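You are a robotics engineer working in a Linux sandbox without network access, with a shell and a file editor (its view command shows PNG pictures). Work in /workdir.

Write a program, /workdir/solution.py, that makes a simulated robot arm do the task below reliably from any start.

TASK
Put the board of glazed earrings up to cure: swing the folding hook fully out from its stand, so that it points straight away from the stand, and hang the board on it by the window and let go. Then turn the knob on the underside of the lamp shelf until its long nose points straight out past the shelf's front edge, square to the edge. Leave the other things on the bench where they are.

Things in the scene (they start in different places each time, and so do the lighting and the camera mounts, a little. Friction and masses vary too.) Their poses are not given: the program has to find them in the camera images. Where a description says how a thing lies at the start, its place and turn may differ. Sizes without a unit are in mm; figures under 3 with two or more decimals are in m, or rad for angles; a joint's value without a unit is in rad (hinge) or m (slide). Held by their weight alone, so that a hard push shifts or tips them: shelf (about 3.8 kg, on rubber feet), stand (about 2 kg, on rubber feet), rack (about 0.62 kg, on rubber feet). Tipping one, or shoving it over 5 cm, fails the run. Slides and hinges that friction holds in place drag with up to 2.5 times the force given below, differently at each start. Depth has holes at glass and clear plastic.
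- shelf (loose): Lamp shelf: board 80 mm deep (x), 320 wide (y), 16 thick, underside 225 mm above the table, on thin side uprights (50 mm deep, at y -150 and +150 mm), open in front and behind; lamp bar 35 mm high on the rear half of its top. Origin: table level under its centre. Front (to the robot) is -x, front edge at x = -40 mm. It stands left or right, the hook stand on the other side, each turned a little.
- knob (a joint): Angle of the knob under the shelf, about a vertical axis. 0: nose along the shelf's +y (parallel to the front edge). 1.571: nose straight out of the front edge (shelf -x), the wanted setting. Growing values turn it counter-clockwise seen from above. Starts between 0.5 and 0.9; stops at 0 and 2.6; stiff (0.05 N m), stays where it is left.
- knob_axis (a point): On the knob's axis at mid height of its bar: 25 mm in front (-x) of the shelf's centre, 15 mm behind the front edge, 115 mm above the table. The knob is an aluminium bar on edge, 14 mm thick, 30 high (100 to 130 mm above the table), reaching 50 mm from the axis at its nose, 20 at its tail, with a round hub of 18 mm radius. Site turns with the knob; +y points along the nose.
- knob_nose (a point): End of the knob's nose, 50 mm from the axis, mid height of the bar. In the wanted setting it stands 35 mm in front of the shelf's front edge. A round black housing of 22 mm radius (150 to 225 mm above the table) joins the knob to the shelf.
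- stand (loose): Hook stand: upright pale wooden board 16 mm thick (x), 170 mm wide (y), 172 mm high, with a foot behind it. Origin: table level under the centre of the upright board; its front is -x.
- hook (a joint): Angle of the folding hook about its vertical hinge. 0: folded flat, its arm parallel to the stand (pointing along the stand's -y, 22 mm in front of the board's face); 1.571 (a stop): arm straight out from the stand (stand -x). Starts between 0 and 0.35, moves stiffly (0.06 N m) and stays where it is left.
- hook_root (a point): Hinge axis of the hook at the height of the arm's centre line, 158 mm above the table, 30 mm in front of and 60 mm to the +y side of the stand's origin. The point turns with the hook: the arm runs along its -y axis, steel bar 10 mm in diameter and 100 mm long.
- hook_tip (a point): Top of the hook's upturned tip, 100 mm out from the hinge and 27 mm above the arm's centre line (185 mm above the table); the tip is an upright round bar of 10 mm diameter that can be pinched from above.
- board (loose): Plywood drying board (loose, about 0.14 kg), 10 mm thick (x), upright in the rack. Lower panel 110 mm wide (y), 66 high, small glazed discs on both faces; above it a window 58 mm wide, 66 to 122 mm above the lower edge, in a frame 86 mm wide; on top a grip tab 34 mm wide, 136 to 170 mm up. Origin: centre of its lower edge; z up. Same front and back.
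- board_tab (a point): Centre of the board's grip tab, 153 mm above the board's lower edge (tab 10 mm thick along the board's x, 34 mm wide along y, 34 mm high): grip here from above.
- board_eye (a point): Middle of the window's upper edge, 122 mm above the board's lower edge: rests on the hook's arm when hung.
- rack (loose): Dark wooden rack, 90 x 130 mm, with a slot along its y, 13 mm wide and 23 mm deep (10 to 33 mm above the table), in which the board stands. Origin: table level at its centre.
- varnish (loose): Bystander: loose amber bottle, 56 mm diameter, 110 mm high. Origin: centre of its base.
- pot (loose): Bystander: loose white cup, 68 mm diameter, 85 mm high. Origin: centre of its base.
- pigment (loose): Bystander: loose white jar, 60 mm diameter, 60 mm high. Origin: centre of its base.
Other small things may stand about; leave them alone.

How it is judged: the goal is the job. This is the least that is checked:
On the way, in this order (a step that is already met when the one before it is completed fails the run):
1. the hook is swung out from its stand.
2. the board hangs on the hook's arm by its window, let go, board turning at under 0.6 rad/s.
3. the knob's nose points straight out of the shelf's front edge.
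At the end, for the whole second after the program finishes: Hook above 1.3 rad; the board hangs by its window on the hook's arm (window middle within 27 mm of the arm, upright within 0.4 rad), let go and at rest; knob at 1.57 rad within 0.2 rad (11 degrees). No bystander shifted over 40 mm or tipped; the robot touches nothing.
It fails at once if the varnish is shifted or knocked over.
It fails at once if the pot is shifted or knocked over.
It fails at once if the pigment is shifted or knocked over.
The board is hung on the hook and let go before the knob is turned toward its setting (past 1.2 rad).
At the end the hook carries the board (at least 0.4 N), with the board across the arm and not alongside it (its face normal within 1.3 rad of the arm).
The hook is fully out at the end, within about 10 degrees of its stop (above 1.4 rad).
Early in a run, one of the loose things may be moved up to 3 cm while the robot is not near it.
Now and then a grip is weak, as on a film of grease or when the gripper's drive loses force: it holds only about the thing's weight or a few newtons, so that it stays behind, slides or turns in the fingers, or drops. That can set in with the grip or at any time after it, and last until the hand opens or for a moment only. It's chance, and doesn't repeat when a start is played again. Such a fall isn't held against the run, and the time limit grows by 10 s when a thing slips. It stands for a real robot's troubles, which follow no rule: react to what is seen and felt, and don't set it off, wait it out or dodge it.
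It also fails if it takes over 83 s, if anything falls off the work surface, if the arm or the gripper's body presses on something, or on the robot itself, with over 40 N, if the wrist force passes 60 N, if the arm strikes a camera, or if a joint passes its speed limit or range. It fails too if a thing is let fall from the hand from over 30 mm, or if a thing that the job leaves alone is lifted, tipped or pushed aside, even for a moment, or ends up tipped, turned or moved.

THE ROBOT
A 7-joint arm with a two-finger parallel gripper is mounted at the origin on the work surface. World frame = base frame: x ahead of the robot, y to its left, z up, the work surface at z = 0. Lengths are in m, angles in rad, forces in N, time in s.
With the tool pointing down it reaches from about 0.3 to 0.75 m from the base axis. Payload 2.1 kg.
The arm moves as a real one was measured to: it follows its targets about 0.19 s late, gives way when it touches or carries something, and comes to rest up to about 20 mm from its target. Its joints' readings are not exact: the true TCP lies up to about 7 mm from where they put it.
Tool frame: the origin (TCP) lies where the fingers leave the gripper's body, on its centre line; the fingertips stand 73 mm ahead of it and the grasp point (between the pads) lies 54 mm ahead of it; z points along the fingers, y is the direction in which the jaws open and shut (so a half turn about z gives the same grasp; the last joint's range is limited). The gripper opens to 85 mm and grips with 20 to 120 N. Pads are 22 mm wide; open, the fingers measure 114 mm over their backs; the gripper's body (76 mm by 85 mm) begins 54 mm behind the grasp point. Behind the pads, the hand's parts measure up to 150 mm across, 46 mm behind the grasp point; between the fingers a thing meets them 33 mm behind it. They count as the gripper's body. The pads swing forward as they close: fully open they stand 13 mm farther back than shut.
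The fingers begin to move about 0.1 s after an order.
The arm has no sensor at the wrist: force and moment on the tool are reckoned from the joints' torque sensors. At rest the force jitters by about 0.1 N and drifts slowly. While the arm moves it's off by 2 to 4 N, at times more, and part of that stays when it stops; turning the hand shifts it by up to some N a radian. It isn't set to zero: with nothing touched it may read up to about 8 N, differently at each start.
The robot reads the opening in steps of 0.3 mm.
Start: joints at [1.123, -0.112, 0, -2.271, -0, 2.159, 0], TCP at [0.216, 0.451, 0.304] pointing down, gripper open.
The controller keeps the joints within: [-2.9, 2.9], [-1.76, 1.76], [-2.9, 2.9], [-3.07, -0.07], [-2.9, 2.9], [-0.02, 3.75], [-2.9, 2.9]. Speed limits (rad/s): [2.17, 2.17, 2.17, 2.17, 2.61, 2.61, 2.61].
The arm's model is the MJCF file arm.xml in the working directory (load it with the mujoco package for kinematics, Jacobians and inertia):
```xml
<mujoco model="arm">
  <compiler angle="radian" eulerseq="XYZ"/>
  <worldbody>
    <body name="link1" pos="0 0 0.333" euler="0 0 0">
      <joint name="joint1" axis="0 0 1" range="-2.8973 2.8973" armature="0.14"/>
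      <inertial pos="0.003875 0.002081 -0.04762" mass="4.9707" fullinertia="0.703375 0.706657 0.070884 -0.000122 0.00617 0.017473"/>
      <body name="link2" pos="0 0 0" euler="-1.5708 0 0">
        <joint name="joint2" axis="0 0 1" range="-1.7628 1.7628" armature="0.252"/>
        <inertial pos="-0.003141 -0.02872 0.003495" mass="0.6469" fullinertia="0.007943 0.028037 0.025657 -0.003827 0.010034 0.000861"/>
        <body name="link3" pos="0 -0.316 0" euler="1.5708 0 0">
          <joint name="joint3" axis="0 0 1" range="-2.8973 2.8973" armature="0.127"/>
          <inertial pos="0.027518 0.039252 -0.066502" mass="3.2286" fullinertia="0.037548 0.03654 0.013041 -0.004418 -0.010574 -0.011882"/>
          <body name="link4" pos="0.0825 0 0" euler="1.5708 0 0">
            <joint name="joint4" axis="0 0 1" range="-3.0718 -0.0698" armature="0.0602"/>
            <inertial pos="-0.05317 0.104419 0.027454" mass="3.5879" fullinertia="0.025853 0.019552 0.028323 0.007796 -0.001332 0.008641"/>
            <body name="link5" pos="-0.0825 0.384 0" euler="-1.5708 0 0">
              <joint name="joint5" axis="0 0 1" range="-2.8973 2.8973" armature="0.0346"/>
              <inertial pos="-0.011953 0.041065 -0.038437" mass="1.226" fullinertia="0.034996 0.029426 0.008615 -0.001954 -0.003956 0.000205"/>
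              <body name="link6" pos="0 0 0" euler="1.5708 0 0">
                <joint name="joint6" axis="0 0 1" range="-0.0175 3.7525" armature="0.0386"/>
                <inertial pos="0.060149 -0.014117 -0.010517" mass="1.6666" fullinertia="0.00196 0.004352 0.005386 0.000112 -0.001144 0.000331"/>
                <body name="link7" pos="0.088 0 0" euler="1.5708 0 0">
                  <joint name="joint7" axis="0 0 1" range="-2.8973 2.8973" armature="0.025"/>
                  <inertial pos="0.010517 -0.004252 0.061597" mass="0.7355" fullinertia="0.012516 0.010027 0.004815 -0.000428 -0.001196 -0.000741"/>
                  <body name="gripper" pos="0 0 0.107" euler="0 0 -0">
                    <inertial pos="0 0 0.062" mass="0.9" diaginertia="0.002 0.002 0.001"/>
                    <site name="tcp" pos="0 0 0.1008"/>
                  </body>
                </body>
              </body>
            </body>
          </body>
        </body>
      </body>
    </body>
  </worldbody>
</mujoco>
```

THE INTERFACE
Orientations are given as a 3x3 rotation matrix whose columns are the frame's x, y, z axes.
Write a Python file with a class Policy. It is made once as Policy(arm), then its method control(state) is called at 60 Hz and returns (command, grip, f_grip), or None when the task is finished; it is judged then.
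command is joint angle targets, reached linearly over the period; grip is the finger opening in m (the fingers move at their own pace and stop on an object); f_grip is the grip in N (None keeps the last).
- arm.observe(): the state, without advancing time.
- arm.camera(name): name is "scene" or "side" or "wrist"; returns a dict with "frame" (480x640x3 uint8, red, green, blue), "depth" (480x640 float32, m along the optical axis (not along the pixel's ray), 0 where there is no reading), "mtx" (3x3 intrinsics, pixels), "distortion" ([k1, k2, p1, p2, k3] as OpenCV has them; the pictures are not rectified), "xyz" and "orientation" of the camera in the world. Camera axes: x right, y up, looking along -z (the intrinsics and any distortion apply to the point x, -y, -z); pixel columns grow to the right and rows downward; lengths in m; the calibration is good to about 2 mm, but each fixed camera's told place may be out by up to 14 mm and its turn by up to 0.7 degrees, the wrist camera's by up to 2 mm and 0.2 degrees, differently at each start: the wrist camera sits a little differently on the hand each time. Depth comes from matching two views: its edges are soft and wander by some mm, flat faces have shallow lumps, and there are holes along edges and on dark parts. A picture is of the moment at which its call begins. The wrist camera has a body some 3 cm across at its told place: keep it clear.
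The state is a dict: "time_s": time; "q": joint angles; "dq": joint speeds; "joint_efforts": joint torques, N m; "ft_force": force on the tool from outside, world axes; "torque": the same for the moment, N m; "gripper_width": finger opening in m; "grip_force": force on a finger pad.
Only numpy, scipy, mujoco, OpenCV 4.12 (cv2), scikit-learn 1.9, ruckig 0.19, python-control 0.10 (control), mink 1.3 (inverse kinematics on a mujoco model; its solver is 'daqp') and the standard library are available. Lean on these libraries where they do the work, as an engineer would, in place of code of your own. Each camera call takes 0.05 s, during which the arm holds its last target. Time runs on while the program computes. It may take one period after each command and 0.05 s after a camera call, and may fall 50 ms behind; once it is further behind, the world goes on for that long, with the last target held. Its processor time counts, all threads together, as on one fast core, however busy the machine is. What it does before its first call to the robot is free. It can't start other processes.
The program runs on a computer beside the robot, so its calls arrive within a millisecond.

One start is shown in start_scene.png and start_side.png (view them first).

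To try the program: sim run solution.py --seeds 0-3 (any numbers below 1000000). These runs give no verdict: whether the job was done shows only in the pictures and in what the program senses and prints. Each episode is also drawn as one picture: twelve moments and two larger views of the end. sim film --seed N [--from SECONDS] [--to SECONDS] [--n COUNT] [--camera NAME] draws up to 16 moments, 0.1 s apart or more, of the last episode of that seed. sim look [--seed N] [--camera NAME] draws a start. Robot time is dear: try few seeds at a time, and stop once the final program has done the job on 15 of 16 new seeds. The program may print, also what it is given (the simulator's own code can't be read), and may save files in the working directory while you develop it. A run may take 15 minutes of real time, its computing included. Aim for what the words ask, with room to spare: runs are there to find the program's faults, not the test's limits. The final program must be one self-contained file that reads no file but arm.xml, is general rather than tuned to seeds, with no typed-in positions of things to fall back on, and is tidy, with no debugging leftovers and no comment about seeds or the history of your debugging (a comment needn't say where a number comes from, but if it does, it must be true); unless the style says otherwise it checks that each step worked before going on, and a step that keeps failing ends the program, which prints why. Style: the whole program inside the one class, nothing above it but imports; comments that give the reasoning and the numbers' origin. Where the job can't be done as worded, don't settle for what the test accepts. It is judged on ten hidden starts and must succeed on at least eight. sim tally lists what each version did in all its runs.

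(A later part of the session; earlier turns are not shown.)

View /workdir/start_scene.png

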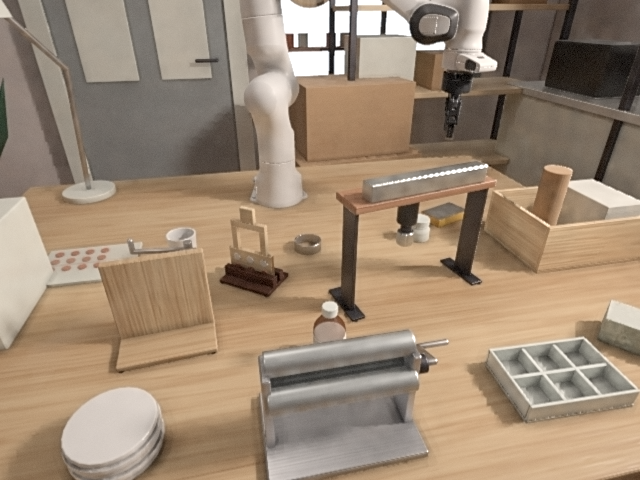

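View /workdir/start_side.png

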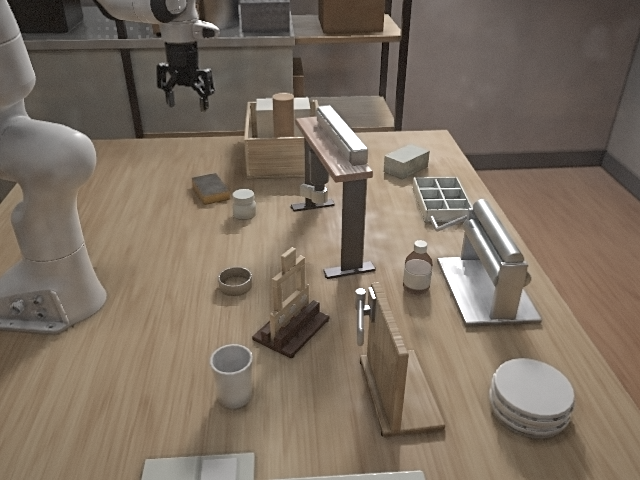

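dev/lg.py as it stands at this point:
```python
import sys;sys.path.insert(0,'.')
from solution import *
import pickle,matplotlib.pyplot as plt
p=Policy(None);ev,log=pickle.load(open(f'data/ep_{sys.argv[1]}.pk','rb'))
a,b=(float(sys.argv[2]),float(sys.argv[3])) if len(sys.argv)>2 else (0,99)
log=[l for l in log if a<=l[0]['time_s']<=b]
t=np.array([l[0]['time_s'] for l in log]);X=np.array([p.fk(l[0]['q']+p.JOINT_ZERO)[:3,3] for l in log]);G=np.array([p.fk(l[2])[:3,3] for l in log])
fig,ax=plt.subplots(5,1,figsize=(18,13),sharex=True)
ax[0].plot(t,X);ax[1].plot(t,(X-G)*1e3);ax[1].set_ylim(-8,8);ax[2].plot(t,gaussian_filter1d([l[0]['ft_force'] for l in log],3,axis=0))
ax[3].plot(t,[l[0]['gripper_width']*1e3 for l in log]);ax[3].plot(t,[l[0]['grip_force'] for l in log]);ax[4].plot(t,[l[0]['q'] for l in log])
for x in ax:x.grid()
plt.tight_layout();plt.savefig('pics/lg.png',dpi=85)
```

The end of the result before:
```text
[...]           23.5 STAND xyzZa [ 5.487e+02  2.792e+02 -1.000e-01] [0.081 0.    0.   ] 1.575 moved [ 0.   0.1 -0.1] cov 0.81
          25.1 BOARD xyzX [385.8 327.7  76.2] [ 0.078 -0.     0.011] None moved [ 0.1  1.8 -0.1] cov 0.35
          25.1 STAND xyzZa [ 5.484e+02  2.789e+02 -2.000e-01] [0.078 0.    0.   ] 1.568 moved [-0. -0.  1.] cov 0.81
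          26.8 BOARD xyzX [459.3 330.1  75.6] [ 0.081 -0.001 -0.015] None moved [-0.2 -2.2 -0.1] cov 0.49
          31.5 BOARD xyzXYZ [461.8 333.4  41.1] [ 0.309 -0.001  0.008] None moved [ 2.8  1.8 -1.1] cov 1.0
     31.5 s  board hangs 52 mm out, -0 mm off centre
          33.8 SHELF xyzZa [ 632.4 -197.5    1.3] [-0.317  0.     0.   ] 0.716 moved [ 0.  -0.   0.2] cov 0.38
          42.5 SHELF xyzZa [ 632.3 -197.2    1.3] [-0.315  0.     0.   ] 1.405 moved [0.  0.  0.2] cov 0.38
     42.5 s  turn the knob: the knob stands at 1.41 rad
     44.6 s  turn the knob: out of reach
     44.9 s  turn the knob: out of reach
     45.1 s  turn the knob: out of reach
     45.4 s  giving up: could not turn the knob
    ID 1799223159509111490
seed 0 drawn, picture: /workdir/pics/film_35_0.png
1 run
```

```bash
cd /workdir; sim film --seed 0 --from 2.8 --to 4.3 --n 16 --camera wrist; python dev/lg.py 0 0 46;python dev/ov.py 0 1,6,7,8,12,13
```

View /workdir/pics/part_0_0.png

View /workdir/pics/ov.png

View /workdir/pics/lg.png

```text
picture: /workdir/pics/part_1_0.png
```

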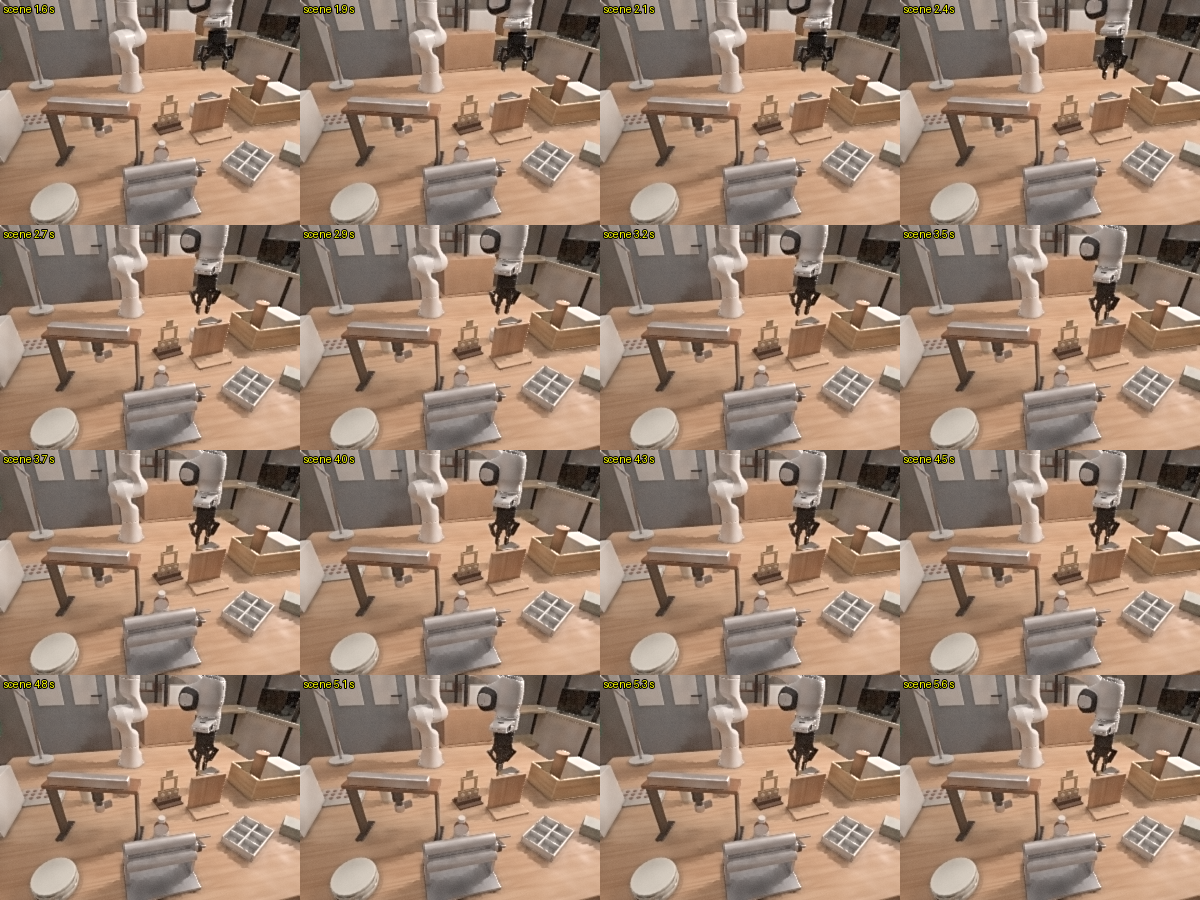

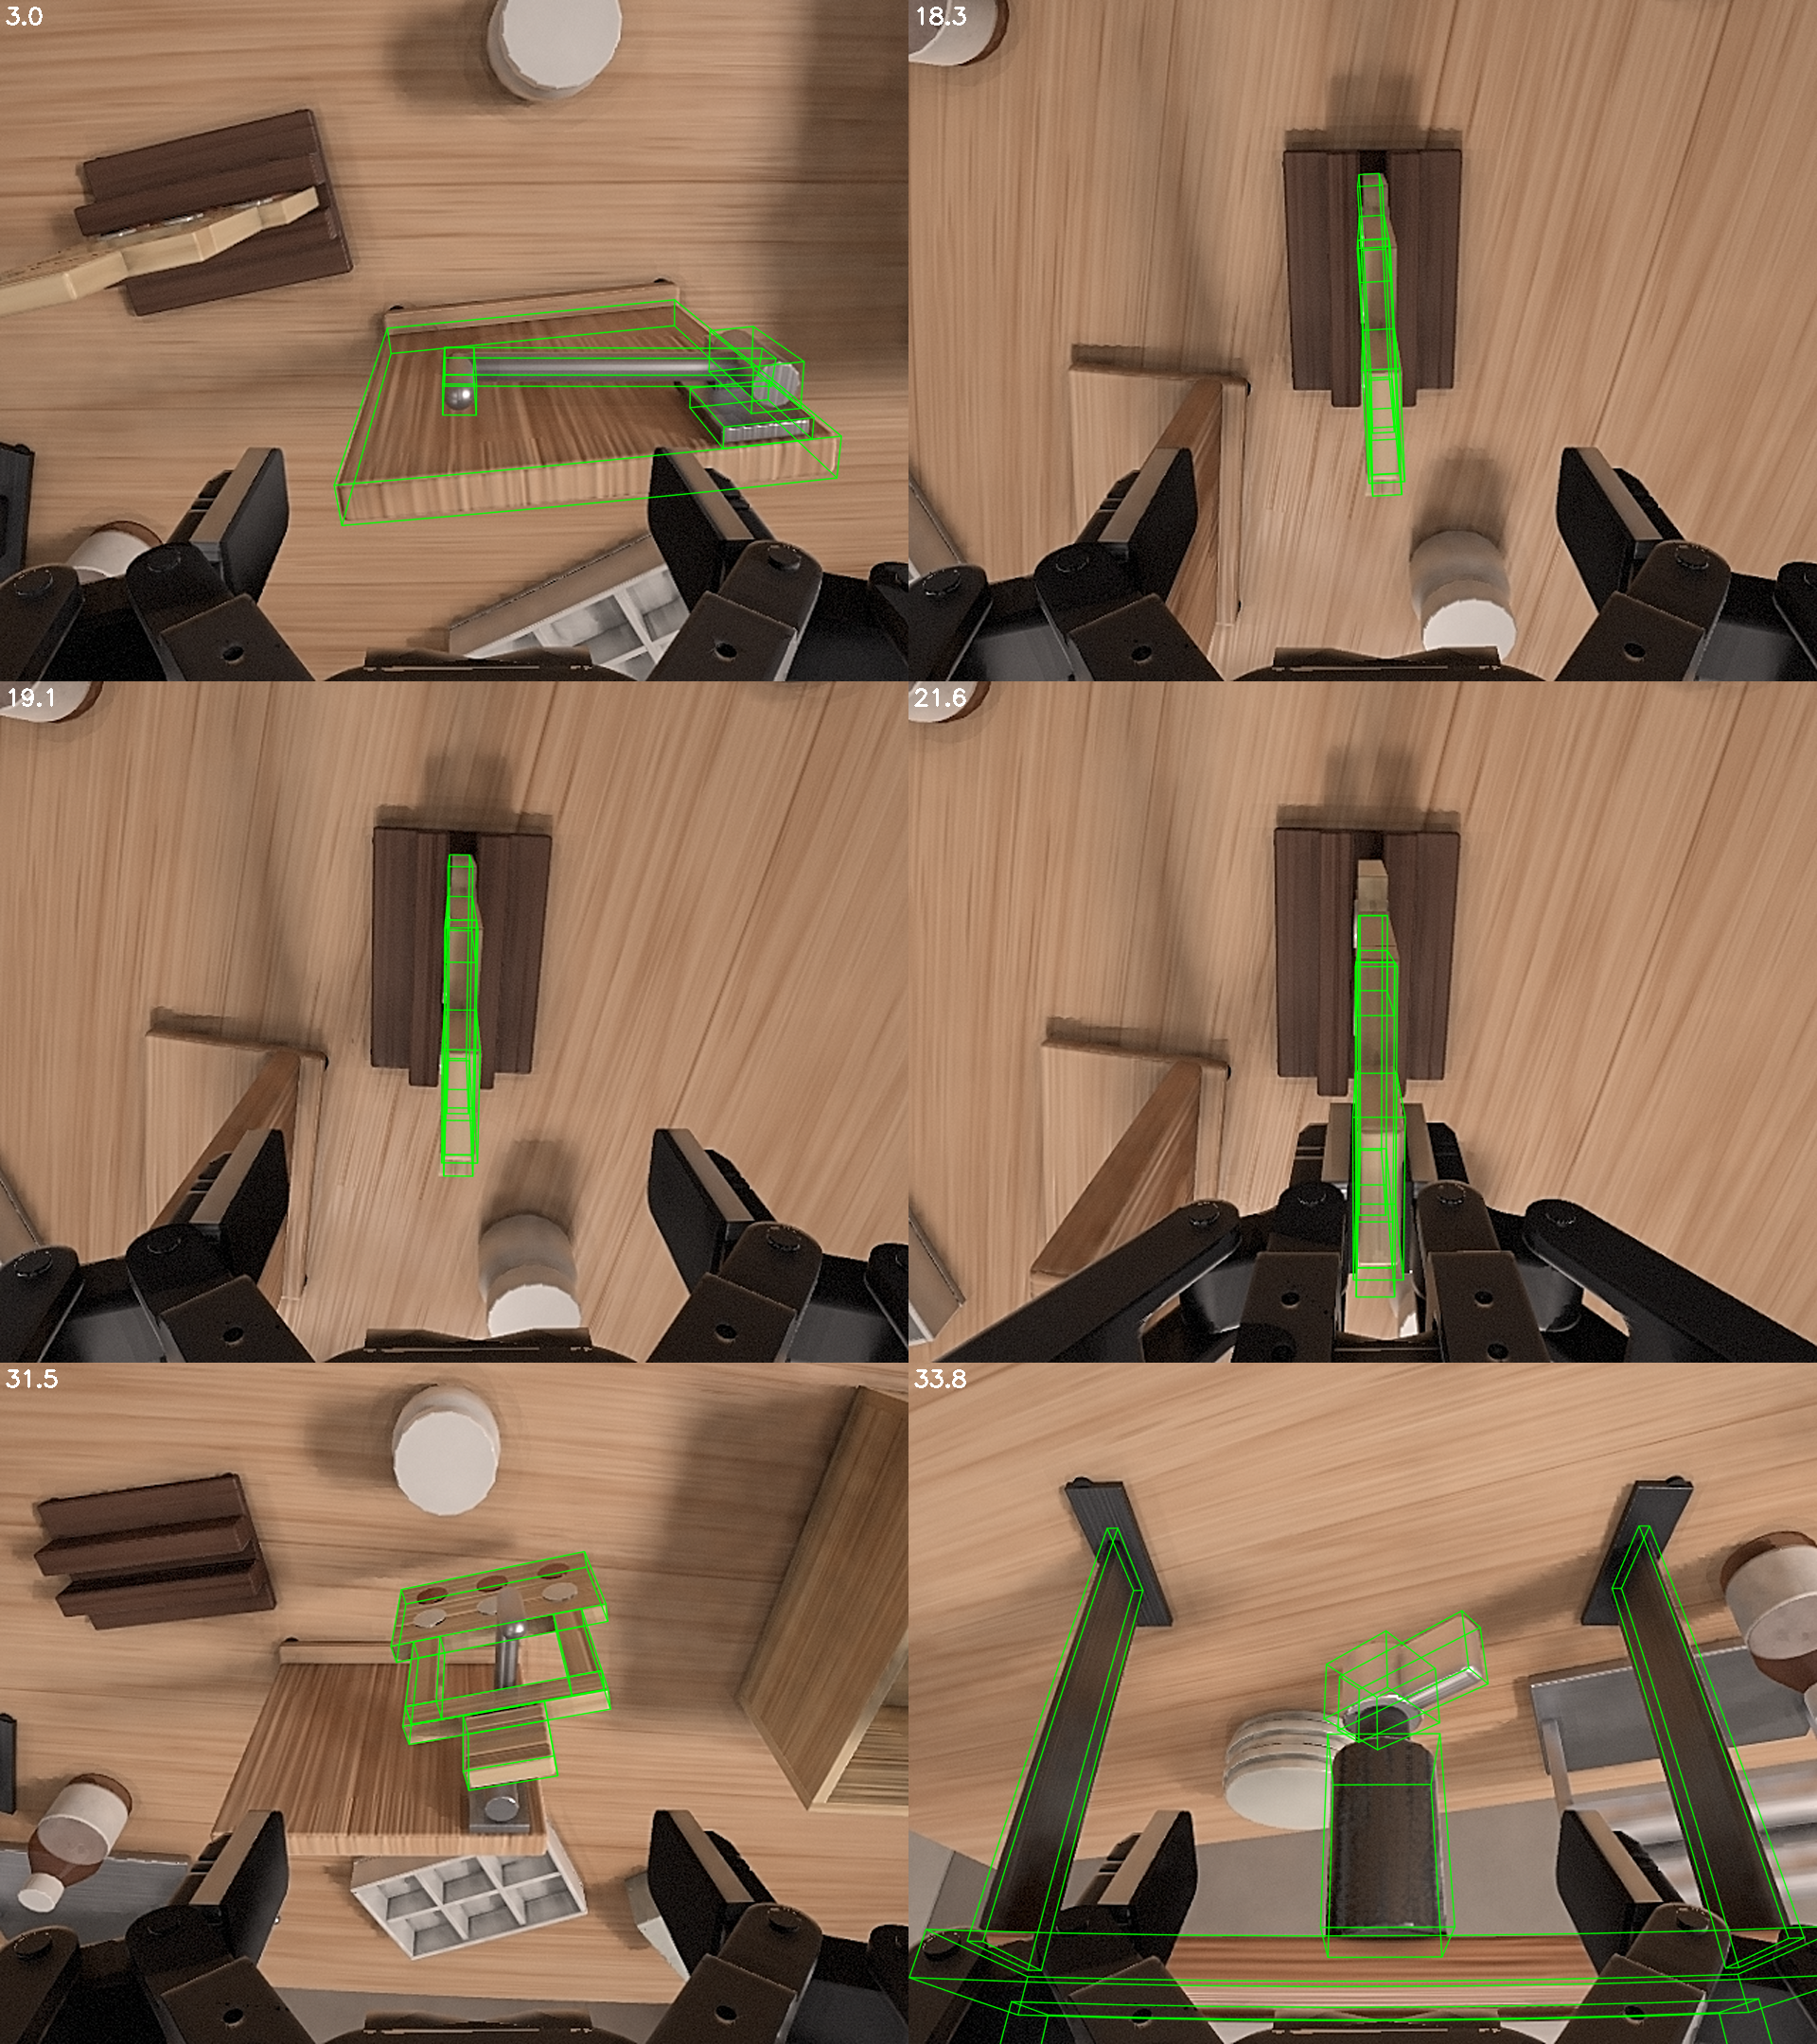

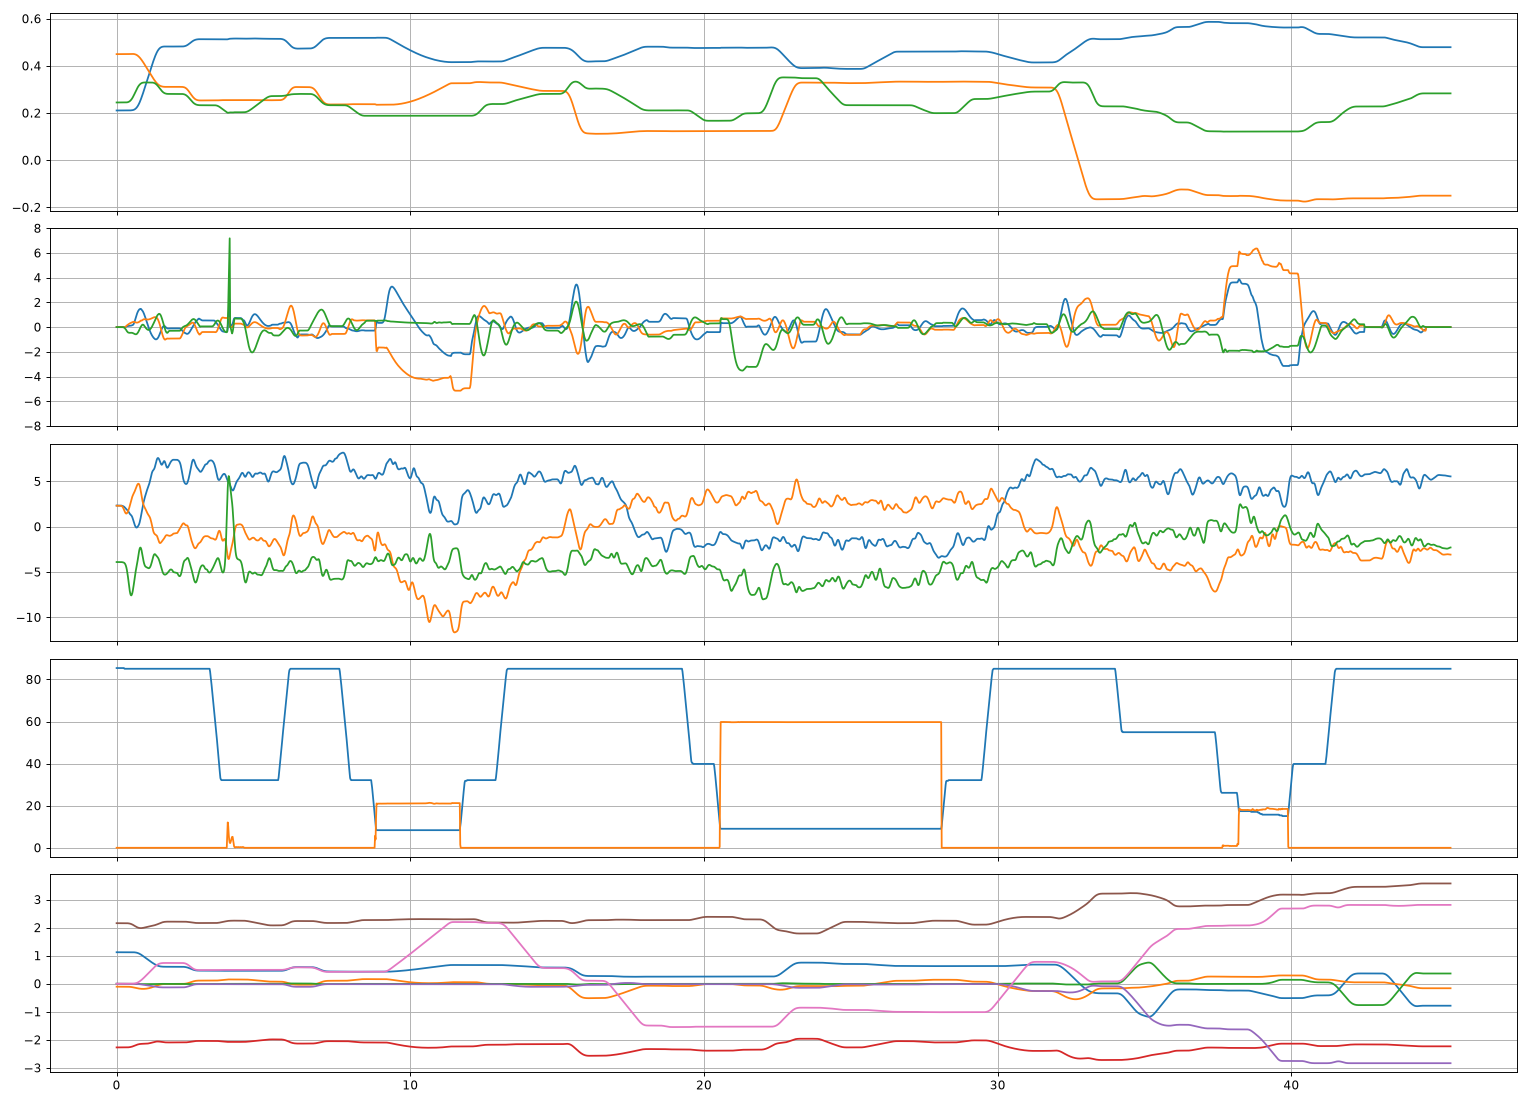

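```bash
cd /workdir; sim film --seed 0 --from 27.6 --to 31.4 --n 16 --camera wrist
```

View /workdir/pics/part_1_0.png

View /workdir/pics/part_2_0.png

```text
picture: /workdir/pics/part_2_0.png
```

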